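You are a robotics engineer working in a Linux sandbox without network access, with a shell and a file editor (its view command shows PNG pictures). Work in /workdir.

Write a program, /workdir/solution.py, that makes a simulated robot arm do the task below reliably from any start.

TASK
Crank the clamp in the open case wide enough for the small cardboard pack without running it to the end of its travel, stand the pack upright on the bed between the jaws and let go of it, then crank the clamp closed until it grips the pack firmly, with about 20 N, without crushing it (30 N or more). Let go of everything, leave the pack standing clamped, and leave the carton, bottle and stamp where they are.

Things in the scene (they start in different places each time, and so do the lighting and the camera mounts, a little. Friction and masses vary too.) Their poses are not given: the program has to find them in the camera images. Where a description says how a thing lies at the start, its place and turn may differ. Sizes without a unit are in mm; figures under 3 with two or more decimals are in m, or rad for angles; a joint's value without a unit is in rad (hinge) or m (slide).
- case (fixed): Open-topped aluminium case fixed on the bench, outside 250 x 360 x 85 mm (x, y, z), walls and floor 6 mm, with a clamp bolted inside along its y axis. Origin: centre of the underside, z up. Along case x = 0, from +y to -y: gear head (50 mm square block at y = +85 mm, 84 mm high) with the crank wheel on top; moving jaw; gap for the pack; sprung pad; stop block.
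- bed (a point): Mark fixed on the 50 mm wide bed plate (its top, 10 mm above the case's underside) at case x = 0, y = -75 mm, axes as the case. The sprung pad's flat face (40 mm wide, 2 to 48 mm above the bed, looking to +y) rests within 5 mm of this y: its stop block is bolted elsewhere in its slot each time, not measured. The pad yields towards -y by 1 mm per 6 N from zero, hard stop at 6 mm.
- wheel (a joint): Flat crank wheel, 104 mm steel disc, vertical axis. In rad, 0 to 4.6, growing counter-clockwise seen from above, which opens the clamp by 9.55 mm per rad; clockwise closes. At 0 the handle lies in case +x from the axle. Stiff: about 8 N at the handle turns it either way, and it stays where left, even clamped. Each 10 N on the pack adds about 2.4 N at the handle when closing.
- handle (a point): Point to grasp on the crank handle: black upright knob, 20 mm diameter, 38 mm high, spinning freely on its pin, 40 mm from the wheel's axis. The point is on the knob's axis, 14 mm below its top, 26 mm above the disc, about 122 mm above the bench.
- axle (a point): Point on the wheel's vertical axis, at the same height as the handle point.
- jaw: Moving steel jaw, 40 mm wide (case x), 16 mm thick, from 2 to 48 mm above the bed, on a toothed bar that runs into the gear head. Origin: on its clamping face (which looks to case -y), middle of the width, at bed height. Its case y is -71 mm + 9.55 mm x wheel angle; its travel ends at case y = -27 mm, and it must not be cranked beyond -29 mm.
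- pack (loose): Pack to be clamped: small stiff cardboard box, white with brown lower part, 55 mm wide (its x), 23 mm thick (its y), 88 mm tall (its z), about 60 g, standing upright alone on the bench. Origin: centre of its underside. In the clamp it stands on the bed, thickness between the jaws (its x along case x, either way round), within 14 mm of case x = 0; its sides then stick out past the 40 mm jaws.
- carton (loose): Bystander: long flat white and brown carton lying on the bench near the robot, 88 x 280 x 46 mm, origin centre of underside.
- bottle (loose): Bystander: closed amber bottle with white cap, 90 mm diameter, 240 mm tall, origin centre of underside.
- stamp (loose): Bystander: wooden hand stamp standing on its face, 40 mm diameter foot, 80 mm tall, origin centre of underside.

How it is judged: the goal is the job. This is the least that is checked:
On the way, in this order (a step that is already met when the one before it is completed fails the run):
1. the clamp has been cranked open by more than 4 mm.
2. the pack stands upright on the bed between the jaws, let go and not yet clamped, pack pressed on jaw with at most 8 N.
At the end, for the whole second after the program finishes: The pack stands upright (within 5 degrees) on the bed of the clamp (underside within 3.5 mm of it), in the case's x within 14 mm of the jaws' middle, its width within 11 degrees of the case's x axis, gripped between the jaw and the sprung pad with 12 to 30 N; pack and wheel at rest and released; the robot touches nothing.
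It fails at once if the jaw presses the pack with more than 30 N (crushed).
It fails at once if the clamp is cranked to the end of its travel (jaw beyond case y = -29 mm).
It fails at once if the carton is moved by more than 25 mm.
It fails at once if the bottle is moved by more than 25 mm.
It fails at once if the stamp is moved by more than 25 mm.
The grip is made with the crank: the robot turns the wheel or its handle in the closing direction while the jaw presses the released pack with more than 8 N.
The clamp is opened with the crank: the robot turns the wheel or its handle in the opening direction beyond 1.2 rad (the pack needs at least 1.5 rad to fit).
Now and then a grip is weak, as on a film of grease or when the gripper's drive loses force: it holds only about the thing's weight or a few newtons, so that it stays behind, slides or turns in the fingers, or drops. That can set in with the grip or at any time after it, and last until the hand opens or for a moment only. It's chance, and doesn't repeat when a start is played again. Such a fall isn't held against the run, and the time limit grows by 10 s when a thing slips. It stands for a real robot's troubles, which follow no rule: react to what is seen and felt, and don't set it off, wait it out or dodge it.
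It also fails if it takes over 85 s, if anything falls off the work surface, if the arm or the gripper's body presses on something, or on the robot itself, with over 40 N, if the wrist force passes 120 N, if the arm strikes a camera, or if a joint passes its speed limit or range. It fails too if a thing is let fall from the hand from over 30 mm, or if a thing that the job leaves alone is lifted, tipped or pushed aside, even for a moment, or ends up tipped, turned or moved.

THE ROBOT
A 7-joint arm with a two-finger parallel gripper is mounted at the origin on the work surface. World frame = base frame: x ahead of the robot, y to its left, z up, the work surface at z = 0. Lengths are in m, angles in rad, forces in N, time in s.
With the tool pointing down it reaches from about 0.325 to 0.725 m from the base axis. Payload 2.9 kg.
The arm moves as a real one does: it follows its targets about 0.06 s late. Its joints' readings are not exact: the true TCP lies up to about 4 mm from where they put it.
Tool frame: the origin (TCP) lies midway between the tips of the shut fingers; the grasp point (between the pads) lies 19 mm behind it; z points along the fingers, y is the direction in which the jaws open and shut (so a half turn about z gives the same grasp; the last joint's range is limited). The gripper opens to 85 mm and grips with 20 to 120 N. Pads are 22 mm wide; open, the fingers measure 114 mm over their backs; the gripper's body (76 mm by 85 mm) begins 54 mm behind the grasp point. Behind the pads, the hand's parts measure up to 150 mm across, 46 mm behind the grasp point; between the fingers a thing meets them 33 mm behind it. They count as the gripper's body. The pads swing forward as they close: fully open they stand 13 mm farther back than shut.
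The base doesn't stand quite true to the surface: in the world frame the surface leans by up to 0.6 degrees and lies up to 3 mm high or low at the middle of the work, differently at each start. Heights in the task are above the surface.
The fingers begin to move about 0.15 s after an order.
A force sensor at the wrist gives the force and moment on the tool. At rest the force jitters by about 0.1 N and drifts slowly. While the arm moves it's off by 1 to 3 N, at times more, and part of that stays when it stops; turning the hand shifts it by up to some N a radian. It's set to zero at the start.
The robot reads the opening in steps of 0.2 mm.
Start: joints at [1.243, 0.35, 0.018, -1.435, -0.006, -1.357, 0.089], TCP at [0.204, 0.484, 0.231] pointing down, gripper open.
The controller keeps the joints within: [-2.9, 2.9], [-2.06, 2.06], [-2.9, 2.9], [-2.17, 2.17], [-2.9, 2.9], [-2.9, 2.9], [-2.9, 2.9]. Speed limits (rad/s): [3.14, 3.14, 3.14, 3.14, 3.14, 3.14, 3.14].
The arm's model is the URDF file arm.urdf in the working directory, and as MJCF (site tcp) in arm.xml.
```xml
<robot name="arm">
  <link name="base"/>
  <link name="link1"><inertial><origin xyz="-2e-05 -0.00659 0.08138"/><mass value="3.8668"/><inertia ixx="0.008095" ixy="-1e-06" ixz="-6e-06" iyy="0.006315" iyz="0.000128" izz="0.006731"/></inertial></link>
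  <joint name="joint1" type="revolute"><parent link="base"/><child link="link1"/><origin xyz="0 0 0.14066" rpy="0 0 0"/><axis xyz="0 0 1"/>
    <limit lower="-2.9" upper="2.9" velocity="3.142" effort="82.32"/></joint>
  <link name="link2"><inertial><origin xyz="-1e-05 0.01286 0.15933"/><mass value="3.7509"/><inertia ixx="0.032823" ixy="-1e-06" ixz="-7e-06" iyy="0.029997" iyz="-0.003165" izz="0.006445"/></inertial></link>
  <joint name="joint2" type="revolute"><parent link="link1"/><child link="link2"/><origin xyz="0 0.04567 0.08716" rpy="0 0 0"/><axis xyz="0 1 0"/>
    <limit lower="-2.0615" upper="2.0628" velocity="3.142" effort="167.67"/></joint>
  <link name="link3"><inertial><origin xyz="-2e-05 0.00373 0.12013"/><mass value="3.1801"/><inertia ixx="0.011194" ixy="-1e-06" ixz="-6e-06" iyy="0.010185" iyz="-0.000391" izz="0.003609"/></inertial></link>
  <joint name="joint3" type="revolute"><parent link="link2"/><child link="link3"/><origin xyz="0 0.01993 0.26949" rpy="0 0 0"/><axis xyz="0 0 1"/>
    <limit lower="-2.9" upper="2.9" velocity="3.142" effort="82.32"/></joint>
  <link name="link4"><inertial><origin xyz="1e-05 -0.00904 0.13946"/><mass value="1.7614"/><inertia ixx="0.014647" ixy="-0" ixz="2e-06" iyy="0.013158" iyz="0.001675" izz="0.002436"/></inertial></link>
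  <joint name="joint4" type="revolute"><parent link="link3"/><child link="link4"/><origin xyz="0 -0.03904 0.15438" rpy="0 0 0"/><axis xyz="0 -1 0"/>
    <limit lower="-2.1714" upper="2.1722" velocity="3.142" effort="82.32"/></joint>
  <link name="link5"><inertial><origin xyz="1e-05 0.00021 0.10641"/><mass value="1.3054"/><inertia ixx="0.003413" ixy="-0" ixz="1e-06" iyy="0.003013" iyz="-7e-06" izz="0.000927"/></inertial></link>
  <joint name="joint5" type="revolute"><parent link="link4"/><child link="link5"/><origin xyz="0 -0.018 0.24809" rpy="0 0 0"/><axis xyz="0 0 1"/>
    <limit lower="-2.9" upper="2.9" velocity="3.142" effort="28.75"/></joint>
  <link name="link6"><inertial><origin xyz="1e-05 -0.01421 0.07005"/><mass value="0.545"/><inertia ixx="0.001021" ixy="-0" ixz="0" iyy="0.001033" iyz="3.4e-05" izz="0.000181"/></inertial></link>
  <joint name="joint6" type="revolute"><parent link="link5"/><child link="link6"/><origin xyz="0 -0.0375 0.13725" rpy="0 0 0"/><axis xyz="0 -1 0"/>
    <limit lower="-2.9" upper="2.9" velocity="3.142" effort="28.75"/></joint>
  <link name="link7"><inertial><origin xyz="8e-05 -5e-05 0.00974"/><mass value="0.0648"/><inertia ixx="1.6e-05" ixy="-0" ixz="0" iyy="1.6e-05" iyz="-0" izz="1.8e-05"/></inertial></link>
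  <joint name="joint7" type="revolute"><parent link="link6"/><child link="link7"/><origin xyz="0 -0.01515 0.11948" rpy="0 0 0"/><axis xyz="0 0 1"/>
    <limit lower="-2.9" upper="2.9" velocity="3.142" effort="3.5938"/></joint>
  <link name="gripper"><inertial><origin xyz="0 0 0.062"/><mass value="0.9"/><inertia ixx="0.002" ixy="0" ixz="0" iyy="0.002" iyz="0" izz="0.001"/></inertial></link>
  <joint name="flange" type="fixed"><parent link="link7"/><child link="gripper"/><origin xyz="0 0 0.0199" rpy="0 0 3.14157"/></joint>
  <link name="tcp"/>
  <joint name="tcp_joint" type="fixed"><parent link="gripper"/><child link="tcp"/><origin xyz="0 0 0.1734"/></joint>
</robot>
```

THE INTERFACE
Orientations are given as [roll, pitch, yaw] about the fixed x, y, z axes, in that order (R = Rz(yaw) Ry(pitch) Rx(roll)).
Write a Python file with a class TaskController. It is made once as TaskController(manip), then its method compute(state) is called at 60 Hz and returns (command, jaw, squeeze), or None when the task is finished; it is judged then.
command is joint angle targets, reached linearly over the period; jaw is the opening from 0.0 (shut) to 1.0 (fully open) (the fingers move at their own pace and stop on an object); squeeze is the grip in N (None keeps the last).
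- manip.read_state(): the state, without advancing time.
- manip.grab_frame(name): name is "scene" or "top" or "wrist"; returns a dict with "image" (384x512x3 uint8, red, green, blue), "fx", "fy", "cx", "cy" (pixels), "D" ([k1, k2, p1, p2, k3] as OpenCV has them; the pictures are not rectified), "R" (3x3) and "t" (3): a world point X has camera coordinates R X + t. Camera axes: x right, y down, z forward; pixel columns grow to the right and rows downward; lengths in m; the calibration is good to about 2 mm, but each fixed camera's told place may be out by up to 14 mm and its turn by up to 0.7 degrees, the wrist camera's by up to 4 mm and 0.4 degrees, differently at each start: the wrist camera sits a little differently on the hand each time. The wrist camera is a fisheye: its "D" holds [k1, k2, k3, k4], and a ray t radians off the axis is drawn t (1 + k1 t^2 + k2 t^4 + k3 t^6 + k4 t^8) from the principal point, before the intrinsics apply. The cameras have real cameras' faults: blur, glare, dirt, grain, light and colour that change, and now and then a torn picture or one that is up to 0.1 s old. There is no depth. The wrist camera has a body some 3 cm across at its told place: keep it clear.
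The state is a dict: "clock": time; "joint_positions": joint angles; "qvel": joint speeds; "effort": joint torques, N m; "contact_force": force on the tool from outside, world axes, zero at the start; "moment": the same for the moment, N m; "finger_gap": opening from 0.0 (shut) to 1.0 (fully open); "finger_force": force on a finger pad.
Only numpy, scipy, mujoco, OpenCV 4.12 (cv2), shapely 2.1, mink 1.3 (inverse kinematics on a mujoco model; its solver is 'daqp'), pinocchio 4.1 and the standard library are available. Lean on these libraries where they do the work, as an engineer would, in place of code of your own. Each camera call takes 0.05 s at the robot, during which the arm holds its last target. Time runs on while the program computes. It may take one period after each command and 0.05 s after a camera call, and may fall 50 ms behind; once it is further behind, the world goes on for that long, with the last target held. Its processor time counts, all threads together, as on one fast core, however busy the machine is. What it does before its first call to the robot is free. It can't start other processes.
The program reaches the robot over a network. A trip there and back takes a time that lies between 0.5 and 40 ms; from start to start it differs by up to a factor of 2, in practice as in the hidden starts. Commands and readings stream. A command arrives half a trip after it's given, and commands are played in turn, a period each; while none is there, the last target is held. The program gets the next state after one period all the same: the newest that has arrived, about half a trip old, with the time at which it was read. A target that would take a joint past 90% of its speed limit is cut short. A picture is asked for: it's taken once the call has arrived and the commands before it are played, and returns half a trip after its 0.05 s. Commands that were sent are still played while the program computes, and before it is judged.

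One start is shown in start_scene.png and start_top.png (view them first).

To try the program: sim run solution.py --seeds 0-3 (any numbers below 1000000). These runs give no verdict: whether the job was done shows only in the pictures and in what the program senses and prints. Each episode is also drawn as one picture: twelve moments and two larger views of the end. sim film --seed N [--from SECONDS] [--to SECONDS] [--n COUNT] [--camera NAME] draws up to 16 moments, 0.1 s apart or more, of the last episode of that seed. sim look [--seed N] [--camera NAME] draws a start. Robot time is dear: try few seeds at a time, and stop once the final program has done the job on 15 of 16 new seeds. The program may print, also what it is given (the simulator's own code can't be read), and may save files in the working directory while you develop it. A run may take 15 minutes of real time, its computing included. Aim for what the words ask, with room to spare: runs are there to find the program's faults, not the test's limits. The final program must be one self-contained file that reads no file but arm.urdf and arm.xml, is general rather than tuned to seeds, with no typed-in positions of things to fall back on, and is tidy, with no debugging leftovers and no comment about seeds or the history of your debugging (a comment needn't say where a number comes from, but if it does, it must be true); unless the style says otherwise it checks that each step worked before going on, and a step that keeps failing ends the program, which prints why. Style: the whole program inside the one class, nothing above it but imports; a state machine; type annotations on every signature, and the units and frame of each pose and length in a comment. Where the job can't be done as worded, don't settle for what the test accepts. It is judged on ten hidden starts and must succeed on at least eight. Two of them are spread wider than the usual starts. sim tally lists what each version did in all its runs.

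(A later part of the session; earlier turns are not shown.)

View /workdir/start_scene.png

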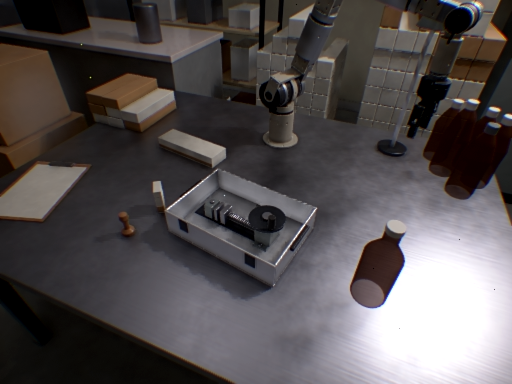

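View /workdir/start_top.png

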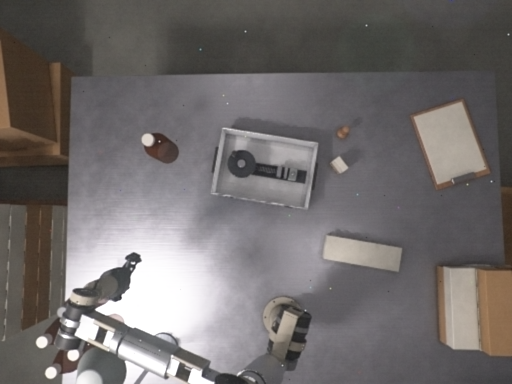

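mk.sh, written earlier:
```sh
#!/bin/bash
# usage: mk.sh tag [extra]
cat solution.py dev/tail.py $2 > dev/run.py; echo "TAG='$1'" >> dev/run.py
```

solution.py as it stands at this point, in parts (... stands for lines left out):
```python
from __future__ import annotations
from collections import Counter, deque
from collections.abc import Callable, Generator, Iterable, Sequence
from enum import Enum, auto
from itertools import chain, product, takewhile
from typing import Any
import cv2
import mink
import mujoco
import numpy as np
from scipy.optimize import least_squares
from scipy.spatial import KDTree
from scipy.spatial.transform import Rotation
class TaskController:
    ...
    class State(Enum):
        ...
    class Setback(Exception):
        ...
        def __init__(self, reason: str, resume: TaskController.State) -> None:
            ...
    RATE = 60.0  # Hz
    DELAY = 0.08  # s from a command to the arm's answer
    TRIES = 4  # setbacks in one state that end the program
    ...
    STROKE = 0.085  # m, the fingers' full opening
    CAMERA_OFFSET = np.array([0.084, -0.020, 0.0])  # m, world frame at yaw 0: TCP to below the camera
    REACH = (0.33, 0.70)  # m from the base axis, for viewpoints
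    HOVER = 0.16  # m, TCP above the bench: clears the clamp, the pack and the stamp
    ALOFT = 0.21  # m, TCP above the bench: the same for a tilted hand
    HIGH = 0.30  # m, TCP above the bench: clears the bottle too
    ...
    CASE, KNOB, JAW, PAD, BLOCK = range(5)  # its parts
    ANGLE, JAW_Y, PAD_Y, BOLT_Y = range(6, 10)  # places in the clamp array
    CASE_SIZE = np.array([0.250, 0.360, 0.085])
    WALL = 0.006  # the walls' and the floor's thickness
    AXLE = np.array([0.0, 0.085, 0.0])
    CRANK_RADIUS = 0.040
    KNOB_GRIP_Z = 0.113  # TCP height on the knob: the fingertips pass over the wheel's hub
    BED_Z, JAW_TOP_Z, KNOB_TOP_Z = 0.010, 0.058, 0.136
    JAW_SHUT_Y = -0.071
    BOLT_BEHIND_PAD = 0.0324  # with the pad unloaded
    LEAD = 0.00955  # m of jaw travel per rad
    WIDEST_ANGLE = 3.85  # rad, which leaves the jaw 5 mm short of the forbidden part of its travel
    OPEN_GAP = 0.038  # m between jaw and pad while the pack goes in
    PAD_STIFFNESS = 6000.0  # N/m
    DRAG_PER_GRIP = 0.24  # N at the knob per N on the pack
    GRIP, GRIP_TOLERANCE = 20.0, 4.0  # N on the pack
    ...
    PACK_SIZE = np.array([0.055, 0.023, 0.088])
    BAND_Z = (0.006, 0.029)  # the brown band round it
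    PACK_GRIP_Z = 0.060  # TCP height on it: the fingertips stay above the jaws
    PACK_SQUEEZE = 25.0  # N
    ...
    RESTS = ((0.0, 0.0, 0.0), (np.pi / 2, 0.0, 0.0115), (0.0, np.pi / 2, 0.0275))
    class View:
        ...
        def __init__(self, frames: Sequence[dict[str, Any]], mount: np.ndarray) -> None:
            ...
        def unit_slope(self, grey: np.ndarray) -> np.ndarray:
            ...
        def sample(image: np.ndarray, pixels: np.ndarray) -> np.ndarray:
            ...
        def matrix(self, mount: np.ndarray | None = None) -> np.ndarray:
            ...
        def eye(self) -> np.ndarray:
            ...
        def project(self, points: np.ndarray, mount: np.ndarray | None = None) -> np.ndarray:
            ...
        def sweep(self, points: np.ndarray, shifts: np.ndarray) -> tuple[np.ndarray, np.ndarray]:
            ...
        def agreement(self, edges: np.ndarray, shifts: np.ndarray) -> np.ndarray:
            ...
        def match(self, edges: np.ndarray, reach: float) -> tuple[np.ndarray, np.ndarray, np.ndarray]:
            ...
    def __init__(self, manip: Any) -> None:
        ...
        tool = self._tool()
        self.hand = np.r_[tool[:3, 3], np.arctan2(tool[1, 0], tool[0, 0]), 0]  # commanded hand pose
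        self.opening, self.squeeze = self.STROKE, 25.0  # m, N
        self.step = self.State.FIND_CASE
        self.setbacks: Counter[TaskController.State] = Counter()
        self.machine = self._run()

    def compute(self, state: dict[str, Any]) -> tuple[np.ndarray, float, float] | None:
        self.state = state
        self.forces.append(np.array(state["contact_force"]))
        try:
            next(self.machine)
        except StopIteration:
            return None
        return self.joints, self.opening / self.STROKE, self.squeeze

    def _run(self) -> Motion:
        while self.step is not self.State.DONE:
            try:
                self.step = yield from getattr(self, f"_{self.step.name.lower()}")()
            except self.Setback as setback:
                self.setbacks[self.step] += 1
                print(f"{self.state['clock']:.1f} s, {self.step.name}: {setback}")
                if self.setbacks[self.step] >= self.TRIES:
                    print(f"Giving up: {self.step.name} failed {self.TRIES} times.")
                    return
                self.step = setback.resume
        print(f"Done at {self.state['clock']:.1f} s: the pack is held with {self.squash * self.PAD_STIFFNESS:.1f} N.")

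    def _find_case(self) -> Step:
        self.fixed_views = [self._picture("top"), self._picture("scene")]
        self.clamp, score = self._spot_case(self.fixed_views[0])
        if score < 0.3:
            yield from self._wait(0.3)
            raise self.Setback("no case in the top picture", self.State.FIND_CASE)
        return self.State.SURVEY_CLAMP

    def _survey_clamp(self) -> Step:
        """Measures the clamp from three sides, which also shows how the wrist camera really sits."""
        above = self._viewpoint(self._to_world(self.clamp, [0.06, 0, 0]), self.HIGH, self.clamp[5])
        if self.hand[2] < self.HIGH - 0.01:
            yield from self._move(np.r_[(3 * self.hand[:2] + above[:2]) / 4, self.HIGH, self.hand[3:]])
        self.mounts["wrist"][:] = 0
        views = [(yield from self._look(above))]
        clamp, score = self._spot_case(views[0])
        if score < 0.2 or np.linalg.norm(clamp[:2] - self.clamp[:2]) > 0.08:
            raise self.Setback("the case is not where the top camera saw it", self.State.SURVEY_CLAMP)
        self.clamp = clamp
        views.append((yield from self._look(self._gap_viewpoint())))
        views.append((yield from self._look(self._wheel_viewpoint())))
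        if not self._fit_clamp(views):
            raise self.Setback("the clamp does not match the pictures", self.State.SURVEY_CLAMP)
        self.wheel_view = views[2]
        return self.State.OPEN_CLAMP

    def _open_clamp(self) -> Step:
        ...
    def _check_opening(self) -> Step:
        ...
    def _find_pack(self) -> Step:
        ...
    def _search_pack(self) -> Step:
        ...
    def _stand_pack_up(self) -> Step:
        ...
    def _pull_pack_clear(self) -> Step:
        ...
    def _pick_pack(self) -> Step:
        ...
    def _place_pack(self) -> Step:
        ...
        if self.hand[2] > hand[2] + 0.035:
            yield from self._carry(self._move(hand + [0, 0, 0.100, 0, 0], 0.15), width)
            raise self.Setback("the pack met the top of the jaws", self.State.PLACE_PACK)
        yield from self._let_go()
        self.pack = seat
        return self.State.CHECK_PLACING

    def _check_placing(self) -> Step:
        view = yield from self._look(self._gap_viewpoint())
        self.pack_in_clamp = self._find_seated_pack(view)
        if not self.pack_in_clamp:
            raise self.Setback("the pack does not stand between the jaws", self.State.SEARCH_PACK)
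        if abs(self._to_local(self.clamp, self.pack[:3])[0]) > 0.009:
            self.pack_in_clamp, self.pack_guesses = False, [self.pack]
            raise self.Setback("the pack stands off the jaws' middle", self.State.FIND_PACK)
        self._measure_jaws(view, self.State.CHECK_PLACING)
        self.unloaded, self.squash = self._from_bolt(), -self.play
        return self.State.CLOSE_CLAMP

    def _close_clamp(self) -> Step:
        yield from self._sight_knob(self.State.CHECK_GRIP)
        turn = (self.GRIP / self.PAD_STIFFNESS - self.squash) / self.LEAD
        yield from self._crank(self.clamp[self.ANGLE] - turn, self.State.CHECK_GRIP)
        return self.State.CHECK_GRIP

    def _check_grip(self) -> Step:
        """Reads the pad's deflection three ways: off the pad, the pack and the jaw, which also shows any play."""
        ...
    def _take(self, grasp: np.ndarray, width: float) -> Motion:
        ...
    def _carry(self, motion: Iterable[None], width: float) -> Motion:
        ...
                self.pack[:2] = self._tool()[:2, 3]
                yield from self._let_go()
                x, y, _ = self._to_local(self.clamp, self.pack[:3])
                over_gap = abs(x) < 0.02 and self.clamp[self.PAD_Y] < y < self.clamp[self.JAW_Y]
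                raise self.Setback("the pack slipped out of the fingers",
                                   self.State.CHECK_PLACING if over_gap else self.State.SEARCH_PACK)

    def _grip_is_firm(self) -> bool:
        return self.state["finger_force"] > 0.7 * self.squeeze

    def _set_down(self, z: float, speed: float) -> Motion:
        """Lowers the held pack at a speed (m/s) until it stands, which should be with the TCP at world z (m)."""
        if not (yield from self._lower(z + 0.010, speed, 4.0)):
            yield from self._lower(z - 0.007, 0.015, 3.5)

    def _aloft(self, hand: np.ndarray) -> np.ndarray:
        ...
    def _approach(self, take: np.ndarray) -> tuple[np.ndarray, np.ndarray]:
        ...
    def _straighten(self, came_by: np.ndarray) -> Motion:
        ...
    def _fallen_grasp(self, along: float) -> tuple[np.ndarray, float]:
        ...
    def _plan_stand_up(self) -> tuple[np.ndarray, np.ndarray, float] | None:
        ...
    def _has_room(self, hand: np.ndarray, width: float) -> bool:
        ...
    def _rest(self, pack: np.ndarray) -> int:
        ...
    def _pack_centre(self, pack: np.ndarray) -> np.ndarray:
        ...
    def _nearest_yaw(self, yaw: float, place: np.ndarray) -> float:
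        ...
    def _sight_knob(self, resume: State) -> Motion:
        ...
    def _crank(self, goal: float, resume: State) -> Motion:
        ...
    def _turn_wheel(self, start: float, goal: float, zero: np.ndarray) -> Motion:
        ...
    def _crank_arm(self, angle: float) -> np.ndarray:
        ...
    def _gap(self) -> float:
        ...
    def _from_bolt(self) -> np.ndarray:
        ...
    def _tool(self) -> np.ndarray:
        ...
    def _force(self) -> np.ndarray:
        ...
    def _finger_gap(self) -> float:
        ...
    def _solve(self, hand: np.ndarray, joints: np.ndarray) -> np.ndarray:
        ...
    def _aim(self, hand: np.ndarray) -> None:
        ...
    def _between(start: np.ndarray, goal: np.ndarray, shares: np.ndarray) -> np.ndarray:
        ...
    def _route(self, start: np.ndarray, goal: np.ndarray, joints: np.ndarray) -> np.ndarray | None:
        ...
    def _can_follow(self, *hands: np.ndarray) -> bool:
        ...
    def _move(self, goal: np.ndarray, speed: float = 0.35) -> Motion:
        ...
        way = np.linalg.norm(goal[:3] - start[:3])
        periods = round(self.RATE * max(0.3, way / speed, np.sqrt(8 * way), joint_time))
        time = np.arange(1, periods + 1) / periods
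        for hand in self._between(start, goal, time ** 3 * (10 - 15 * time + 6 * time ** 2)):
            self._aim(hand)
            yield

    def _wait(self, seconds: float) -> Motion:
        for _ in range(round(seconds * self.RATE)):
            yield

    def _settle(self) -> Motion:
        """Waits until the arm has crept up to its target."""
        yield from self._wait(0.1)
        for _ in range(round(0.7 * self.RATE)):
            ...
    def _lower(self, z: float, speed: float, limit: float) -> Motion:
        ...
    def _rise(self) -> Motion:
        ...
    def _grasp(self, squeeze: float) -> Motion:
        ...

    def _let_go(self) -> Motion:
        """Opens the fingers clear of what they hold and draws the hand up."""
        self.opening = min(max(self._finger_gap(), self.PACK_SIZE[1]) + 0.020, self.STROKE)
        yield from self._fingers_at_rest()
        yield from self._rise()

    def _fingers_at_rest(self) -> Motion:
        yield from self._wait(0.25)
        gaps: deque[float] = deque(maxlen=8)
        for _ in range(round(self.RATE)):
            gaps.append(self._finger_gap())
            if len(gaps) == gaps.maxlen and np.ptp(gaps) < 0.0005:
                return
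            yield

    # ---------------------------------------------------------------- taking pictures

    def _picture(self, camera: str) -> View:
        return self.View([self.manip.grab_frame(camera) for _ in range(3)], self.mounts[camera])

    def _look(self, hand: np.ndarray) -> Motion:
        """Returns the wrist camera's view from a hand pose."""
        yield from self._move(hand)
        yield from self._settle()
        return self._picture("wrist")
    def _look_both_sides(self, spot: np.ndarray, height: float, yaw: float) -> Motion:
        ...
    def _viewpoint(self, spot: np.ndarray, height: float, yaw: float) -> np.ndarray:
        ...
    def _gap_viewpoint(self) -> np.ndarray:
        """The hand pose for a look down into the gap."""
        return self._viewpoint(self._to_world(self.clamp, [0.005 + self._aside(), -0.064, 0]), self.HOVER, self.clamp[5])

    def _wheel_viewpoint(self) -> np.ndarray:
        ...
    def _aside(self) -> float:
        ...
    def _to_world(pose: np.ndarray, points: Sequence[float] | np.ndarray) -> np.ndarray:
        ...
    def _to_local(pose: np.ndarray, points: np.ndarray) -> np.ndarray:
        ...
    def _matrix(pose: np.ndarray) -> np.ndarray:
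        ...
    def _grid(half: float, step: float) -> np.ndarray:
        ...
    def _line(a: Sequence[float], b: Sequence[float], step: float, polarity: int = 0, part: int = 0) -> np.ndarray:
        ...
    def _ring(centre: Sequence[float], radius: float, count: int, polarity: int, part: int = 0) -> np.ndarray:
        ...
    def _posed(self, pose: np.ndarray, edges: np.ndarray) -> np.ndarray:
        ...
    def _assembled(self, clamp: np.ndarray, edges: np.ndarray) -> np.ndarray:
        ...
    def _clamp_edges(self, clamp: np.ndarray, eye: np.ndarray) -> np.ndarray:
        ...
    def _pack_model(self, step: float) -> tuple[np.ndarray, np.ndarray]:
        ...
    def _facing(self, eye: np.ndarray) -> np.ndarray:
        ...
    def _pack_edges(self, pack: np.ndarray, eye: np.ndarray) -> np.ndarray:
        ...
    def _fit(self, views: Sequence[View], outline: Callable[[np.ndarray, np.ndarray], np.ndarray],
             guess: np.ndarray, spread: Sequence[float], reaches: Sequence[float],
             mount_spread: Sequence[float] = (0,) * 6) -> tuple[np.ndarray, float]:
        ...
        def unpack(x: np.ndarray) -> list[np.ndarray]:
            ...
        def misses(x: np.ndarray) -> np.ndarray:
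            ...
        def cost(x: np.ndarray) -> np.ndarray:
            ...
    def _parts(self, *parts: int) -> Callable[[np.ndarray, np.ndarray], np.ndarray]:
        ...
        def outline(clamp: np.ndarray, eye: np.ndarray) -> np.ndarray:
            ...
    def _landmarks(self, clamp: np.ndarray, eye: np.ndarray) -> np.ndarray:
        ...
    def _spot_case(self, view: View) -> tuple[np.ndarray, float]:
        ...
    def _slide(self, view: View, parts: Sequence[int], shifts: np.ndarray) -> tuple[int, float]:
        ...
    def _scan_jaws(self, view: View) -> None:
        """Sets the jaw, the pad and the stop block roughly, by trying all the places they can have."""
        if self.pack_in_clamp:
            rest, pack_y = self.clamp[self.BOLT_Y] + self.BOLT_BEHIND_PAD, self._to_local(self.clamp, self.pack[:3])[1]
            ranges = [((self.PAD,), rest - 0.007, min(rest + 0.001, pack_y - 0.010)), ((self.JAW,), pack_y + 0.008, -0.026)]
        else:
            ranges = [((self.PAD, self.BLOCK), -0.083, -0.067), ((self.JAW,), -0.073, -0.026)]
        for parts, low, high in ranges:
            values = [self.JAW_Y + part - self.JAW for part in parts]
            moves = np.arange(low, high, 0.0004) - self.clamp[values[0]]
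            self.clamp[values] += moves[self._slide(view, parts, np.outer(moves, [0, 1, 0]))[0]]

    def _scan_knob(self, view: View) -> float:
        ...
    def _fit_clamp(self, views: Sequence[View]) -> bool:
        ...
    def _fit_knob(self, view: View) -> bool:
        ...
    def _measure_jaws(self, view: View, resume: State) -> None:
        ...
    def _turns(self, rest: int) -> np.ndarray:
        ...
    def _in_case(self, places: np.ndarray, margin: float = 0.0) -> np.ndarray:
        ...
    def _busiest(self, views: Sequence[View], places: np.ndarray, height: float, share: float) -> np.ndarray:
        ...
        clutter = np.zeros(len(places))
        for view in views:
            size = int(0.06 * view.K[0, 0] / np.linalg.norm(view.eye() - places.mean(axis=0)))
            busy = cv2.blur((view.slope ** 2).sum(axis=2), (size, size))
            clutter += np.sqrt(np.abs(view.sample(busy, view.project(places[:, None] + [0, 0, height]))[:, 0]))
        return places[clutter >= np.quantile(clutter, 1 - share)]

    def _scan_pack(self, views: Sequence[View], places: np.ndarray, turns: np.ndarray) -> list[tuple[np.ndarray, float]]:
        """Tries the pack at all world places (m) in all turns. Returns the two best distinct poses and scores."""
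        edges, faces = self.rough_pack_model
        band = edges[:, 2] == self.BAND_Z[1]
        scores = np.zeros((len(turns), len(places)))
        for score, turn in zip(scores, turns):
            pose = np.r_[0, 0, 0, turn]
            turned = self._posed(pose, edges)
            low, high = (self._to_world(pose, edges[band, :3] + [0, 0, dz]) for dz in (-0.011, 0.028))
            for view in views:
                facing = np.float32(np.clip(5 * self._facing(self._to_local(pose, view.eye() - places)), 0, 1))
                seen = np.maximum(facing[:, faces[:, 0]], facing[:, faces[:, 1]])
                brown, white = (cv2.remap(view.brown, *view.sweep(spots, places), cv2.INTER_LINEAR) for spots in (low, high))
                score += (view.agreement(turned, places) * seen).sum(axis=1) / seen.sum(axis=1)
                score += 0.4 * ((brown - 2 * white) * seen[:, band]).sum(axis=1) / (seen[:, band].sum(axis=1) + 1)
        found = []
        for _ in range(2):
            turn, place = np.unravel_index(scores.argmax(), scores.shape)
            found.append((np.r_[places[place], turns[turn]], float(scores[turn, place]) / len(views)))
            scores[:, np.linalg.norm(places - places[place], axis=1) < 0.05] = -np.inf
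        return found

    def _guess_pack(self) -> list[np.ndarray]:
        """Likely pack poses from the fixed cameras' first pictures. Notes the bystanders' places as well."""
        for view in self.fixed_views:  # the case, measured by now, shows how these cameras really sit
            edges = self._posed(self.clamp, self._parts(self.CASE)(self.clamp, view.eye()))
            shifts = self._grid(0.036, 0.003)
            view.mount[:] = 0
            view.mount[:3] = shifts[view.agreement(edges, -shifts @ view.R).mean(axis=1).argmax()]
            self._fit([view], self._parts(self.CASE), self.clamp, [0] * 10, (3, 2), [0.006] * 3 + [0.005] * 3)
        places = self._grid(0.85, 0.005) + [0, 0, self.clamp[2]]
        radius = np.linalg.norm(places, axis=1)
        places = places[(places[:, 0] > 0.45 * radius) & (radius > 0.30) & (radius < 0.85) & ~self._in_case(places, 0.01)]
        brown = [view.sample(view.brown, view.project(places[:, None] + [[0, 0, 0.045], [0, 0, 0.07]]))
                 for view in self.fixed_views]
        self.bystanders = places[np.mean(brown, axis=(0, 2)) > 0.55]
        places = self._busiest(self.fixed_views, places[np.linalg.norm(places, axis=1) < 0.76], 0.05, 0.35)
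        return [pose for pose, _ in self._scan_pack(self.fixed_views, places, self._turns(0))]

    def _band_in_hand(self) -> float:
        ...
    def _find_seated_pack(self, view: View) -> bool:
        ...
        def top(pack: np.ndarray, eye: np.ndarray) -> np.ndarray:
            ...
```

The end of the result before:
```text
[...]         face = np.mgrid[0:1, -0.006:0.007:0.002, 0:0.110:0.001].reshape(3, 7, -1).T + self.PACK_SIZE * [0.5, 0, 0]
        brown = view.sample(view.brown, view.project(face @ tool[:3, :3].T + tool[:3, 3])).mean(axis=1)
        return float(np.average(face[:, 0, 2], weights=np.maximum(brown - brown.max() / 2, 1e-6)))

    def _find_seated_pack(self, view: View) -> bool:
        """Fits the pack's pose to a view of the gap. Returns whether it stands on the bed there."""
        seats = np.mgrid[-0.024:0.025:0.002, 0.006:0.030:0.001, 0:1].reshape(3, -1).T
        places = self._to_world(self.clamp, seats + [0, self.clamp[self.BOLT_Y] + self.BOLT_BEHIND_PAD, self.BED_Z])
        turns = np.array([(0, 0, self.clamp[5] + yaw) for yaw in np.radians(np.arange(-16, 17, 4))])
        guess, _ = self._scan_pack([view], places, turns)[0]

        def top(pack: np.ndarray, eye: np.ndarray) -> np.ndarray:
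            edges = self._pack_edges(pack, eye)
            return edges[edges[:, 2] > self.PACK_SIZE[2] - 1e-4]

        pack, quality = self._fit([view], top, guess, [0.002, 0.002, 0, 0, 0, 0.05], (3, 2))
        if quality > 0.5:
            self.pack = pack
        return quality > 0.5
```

```bash
cd /workdir && sed -n 268,312p solution.py; echo -------; sed -n 836,862p solution.py; awk 'length>120{print NR": "length}' solution.py; cat dev/ed.py; cat dev/mk.sh
```

```bash
cd /workdir && python3 -c "
import numpy as np
from scipy.spatial import KDTree
print(KDTree(np.empty((0,2))).query(np.zeros((3,2))))"; sim tally
```

```text
        self.clamp = clamp
        views.append((yield from self._look(self._gap_viewpoint())))
        views.append((yield from self._look(self._wheel_viewpoint())))
        if not self._fit_clamp(views):
            raise self.Setback("the clamp does not match the pictures", self.State.SURVEY_CLAMP)
        self.wheel_view = views[2]
        return self.State.OPEN_CLAMP

    def _open_clamp(self) -> Step:
        yield from self._sight_knob(self.State.CHECK_OPENING)
        angle = self.clamp[self.ANGLE] + (self.OPEN_GAP - self._gap()) / self.LEAD
        yield from self._crank(min(angle, self.WIDEST_ANGLE), self.State.CHECK_OPENING)
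        return self.State.CHECK_OPENING

    def _check_opening(self) -> Step:
        self._measure_jaws((yield from self._look(self._gap_viewpoint())), self.State.CHECK_OPENING)
        if self._gap() < self.OPEN_GAP - 0.005:
            raise self.Setback(f"the gap is only {1000 * self._gap():.0f} mm", self.State.OPEN_CLAMP)
        self.play = self._gap() - self.PACK_SIZE[1]
        return self.State.FIND_PACK

    def _find_pack(self) -> Step:
        """Takes a close look, from its left and its right, at the likeliest place for the pack."""
        if not self.pack_guesses:
            self.pack_guesses = self._guess_pack()
        guess = self.pack_guesses.pop(0)
        rest = self._rest(guess)
        yaw = self.clamp[5] if rest or self.setbacks[self.step] else self._nearest_yaw(guess[5], guess)
        views = yield from self._look_both_sides(self._pack_centre(guess), self.HOVER, yaw)
        rough, score = self._scan_pack(views, guess[:3] + self._grid(0.036, 0.003), self._turns(rest))[0]
        pack, quality = self._fit(views, self._pack_edges, rough, [0.004] * 3 + [0, 0, 0.15], (5, 3, 2))
        if score + quality < 0.9:
            self.pack_guesses.append(guess)
            resume = self.State.FIND_PACK if self.pack_home is None else self.State.SEARCH_PACK
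            raise self.Setback("no pack where it was expected", resume)
        self.pack, self.pack_guesses = pack, [pack.copy()]
        if self.pack_home is None:
            self.pack_home = pack[:3].copy()
        return self.State.STAND_PACK_UP if rest else self.State.PICK_PACK

    def _search_pack(self) -> Step:
        """Looks, from higher up, for a pack that got away near the place where it last was."""
        centre = np.r_[self.pack[:2], self.clamp[2]]
        yield from self._rise()
        views = yield from self._look_both_sides(centre, self.HIGH - 0.02, self.clamp[5])
-------
        disc = self._ring(self.AXLE + [0, 0, 0.097], 0.0514, 60, -1)
        outward = (disc[:, :3] - self.AXLE) * [1, 1, 0]
        rows = [self._line(rim[i - 1], rim[i], 0.012) for i in range(4)] + [
            self._line((0.0245, -0.155, self.BED_Z), (0.0245, 0.025, self.BED_Z), 0.006, -1),  # the bed
            self._line((-0.0245, 0.025, self.BED_Z), (-0.0245, -0.155, self.BED_Z), 0.006, -1),
            self._line((-0.02, -0.1633, self.BED_Z), (0.02, -0.1633, self.BED_Z), 0.004, -1),
            disc[((eye - disc[:, :3]) * outward).sum(axis=1) < 0.001],  # where its side does not show
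            self._ring(self.AXLE + [0, 0, 0.1055], 0.0144, 30, 1),  # the hub
            self._ring(self.AXLE + [0, 0, self.KNOB_TOP_Z], 0.010, 24, 0, self.KNOB),
            self._ring((0, 0, 0.0645), 0.0069, 16, 1, self.BLOCK),  # the bolt
            self._line((-0.016, -0.014, 0.057), (0.016, -0.014, 0.057), 0.002, 1, self.BLOCK)]
        backs = [(self.JAW, 0.018, 0.010, 0.0162), (self.JAW, -0.010, -0.018, 0.0162), (self.PAD, -0.017, 0.017, -0.0102)]
        faces = [] if self.pack_in_clamp else [(self.JAW, -0.016, 0.016, -0.0002), (self.PAD, 0.016, -0.016, 0.0002)]
        rows += [self._line((x0, y0, self.JAW_TOP_Z), (x1, y0, self.JAW_TOP_Z), 0.0015, 1, part)
                 for part, x0, x1, y0 in backs + faces]
        edges = np.vstack(rows)
        wall, top = self.WALL, z - 0.002
        screens = [[(-x, -y, 0), (wall - x, y, top)], [(x - wall, -y, 0), (x, y, top)],
                   [(-x, -y, 0), (x, wall - y, top)], [(-x, y - wall, 0), (x, y, top)],
                   [(-0.023, -0.125, 0.011), (0.023, clamp[self.JAW_Y] + 0.016, 0.055)],  # block to jaw
                   [(-0.052, 0.033, 0.090), (0.052, 0.137, 0.093)]]  # the disc
        points = self._assembled(clamp, edges)[:, None, None]
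        with np.errstate(divide="ignore", invalid="ignore"):
            cuts = (np.array(screens) - points) / (eye - points)  # along each sight line, 1 at the eye
        enter, leave = cuts.min(axis=2).max(axis=2), cuts.max(axis=2).min(axis=2)
        return edges[~((leave > np.maximum(enter, 0.005)) & (enter < 1)).any(axis=1)]

769: 121
847: 122
973: 124
1032: 121
1044: 125
1064: 122
import re
def edit(pairs,path='solution.py'):
    s=open(path).read()
    for a,b in pairs:
        if isinstance(a,tuple):
            i=s.index(a[0]);j=s.index(a[1],i);s=s[:i]+b+s[j:]
        else:
            assert s.count(a)==1,(s.count(a),a);s=s.replace(a,b)
    open(path,'w').write(s)
#!/bin/bash
# usage: mk.sh tag [extra]
cat solution.py dev/tail.py $2 > dev/run.py; echo "TAG='$1'" >> dev/run.py
```

```text
(array([inf, inf, inf]), array([0, 0, 0]))
versions 1-7: 18 runs
version 8, dev/run.py: 1 runs, on seeds 17; peak wrist force 15 N, highest fall 0 mm, largest shift of a thing to be left alone 0 mm
version 9, dev/run.py: 1 runs, on seeds 15; peak wrist force 18 N, highest fall 91 mm, largest shift of a thing to be left alone 0 mm
version 10, dev/run.py: 1 runs, on seeds 6; peak wrist force 15 N, highest fall 79 mm, largest shift of a thing to be left alone 0 mm
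version 11, dev/run.py: 1 runs, on seeds 7; peak wrist force 15 N, highest fall 0 mm, largest shift of a thing to be left alone 0 mm
version 12, dev/run.py: 1 runs, on seeds 8; peak wrist force 14 N, highest fall 49 mm, largest shift of a thing to be left alone 0 mm
version 13, dev/run.py: 1 runs, on seeds 6; peak wrist force 15 N, highest fall 91 mm, largest shift of a thing to be left alone 0 mm
version 14, dev/run.py: 1 runs, on seeds 19; peak wrist force 14 N, highest fall 75 mm, largest shift of a thing to be left alone 0 mm
version 15, dev/run.py: 1 runs, on seeds 19; peak wrist force 14 N, highest fall 92 mm, largest shift of a thing to be left alone 0 mm
version 16, dev/run.py: 1 runs, on seeds 20; peak wrist force 15 N, highest fall 0 mm, largest shift of a thing to be left alone 0 mm
version 17, dev/run.py: 1 runs, on seeds 21; peak wrist force 16 N, highest fall 0 mm, largest shift of a thing to be left alone 0 mm
version 18, dev/run.py: 1 runs, on seeds 19; peak wrist force 16 N, highest fall 78 mm, largest shift of a thing to be left alone 0 mm
version 19, dev/run.py: 1 runs, on seeds 18; peak wrist force 15 N, highest fall 92 mm, largest shift of a thing to be left alone 0 mm
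The program as it stands hasn't run.
```

```bash
cd /workdir && cp solution.py dev/solution_before_tidy.py && python3 - <<'EOF'
import sys
sys.path.insert(0,'dev')
from ed import edit
edit([
('Measures the clamp from three sides, which','Measures the clamp from three viewpoints, which'),
('''        return self._viewpoint(self._to_world(self.clamp, [0.005 + self._aside(), -0.064, 0]), self.HOVER, self.clamp[5])
''','''        spot = self._to_world(self.clamp, [0.005 + self._aside(), -0.064, 0])
        return self._viewpoint(spot, self.HOVER, self.clamp[5])
'''),
('''        backs = [(self.JAW, 0.018, 0.010, 0.0162), (self.JAW, -0.010, -0.018, 0.0162), (self.PAD, -0.017, 0.017, -0.0102)]
''','''        backs = [(self.JAW, 0.018, 0.010, 0.0162), (self.JAW, -0.010, -0.018, 0.0162),  # part, from x, to x, at y
                 (self.PAD, -0.017, 0.017, -0.0102)]
'''),
('''            ranges = [((self.PAD,), rest - 0.007, min(rest + 0.001, pack_y - 0.010)), ((self.JAW,), pack_y + 0.008, -0.026)]
''','''            ranges = [((self.PAD,), rest - 0.007, min(rest + 0.001, pack_y - 0.010)),
                      ((self.JAW,), pack_y + 0.008, -0.026)]
'''),
('''    def _scan_pack(self, views: Sequence[View], places: np.ndarray, turns: np.ndarray) -> list[tuple[np.ndarray, float]]:
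''','''    def _scan_pack(self, views: Sequence[View], places: np.ndarray,
                   turns: np.ndarray) -> list[tuple[np.ndarray, float]]:
'''),
('''                brown, white = (cv2.remap(view.brown, *view.sweep(spots, places), cv2.INTER_LINEAR) for spots in (low, high))
''','''                brown, white = (cv2.remap(view.brown, *view.sweep(spots, places), cv2.INTER_LINEAR)
                                for spots in (low, high))
'''),
('''        places = places[(places[:, 0] > 0.45 * radius) & (radius > 0.30) & (radius < 0.85) & ~self._in_case(places, 0.01)]
''','''        ahead = (places[:, 0] > 0.45 * radius) & (radius > 0.30) & (radius < 0.85)
        places = places[ahead & ~self._in_case(places, 0.01)]
'''),
('''    def compute(self, state: dict[str, Any]) -> tuple[np.ndarray, float, float] | None:
''','''    def compute(self, state: dict[str, Any]) -> tuple[np.ndarray, float, float] | None:
        """One period of the state machine: joint targets (rad), opening (0 to 1) and grip (N), or None at the end."""
'''),
('''    def _run(self) -> Motion:
''','''    def _run(self) -> Motion:
        """Runs each state's method, which has the state's name, until the job is done or a state keeps failing."""
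'''),
('''    def _find_case(self) -> Step:
''','''    def _find_case(self) -> Step:
        """Finds the case roughly in the top camera's picture."""
'''),
('''    def _open_clamp(self) -> Step:
''','''    def _open_clamp(self) -> Step:
        """Cranks the gap open for the pack, short of the end of the jaw's travel."""
'''),
('''    def _check_opening(self) -> Step:
''','''    def _check_opening(self) -> Step:
        """Looks whether the gap has become wide enough."""
'''),
('''    def _check_placing(self) -> Step:
''','''    def _check_placing(self) -> Step:
        """Looks whether the pack stands well in the gap, and notes where the unloaded jaw and pad are."""
'''),
('''    def _close_clamp(self) -> Step:
''','''    def _close_clamp(self) -> Step:
        """Cranks the jaw to where it pushes the pad back by as much as the wanted grip does."""
'''),
('''    def _grip_is_firm(self) -> bool:
''','''    def _grip_is_firm(self) -> bool:
        """Whether the pads press about as hard as they were told to."""
'''),
('''    def _wait(self, seconds: float) -> Motion:
''','''    def _wait(self, seconds: float) -> Motion:
        """Holds the last targets for a time."""
'''),
('''    def _fingers_at_rest(self) -> Motion:
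''','''    def _fingers_at_rest(self) -> Motion:
        """Waits until the fingers have answered their order and stopped."""
'''),
('''    def _picture(self, camera: str) -> View:
''','''    def _picture(self, camera: str) -> View:
        """A camera's view, made from three frames."""
'''),
])
EOF
awk 'length>120{print NR": "length}' solution.py; python3 -m pyflakes solution.py 2>/dev/null; python3 -c "import ast;ast.parse(open('solution.py').read())"; sim run --help | head -30
```

```bash
cd /workdir && time sim run solution.py --seeds 100-103
```

```text
usage: sim run [-h] [--seeds SEEDS] [--film] program

positional arguments:
  program

options:
  -h, --help     show this help message and exit
  --seeds SEEDS
  --film
```

```text
seed 100: ran (45.48 s, 0.4 s of it while the program computed)
  peaks (forces smoothed over 0.04 s; joint_speed as a share of its limit): {'wrist_N': 15.28, 'joint_speed': 0.79}
  printed:
    Done at 44.0 s: the pack is held with 20.0 N.
seed 101: ran (46.97 s, 0.35 s of it while the program computed)
  peaks (forces smoothed over 0.04 s; joint_speed as a share of its limit): {'wrist_N': 15.28, 'joint_speed': 0.79}
  printed:
    Done at 45.5 s: the pack is held with 18.2 N.
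seed 102: ran (56.1 s, 0.49 s of it while the program computed)
  peaks (forces smoothed over 0.04 s; joint_speed as a share of its limit): {'wrist_N': 14.49, 'joint_speed': 0.79}
  printed:
    27.5 s, PICK_PACK: the pack is not held firmly
    Done at 54.6 s: the pack is held with 20.5 N.
seed 103: ran (46.53 s, 0.38 s of it while the program computed)
  peaks (forces smoothed over 0.04 s; joint_speed as a share of its limit): {'wrist_N': 14.16, 'joint_speed': 0.79}
  printed:
    Done at 45.0 s: the pack is held with 22.2 N.
seed 100 drawn, picture: /workdir/pics/film_34_100.png
seed 101 drawn, picture: /workdir/pics/film_34_101.png
seed 102 drawn, picture: /workdir/pics/film_34_102.png
seed 103 drawn, picture: /workdir/pics/film_34_103.png
4 run

real	1m47.835s
user	0m0.052s
sys	0m0.000s
```

View /workdir/pics/film_34_102.png

View /workdir/pics/film_34_103.png

View /workdir/pics/film_34_100.png

View /workdir/pics/film_34_101.png

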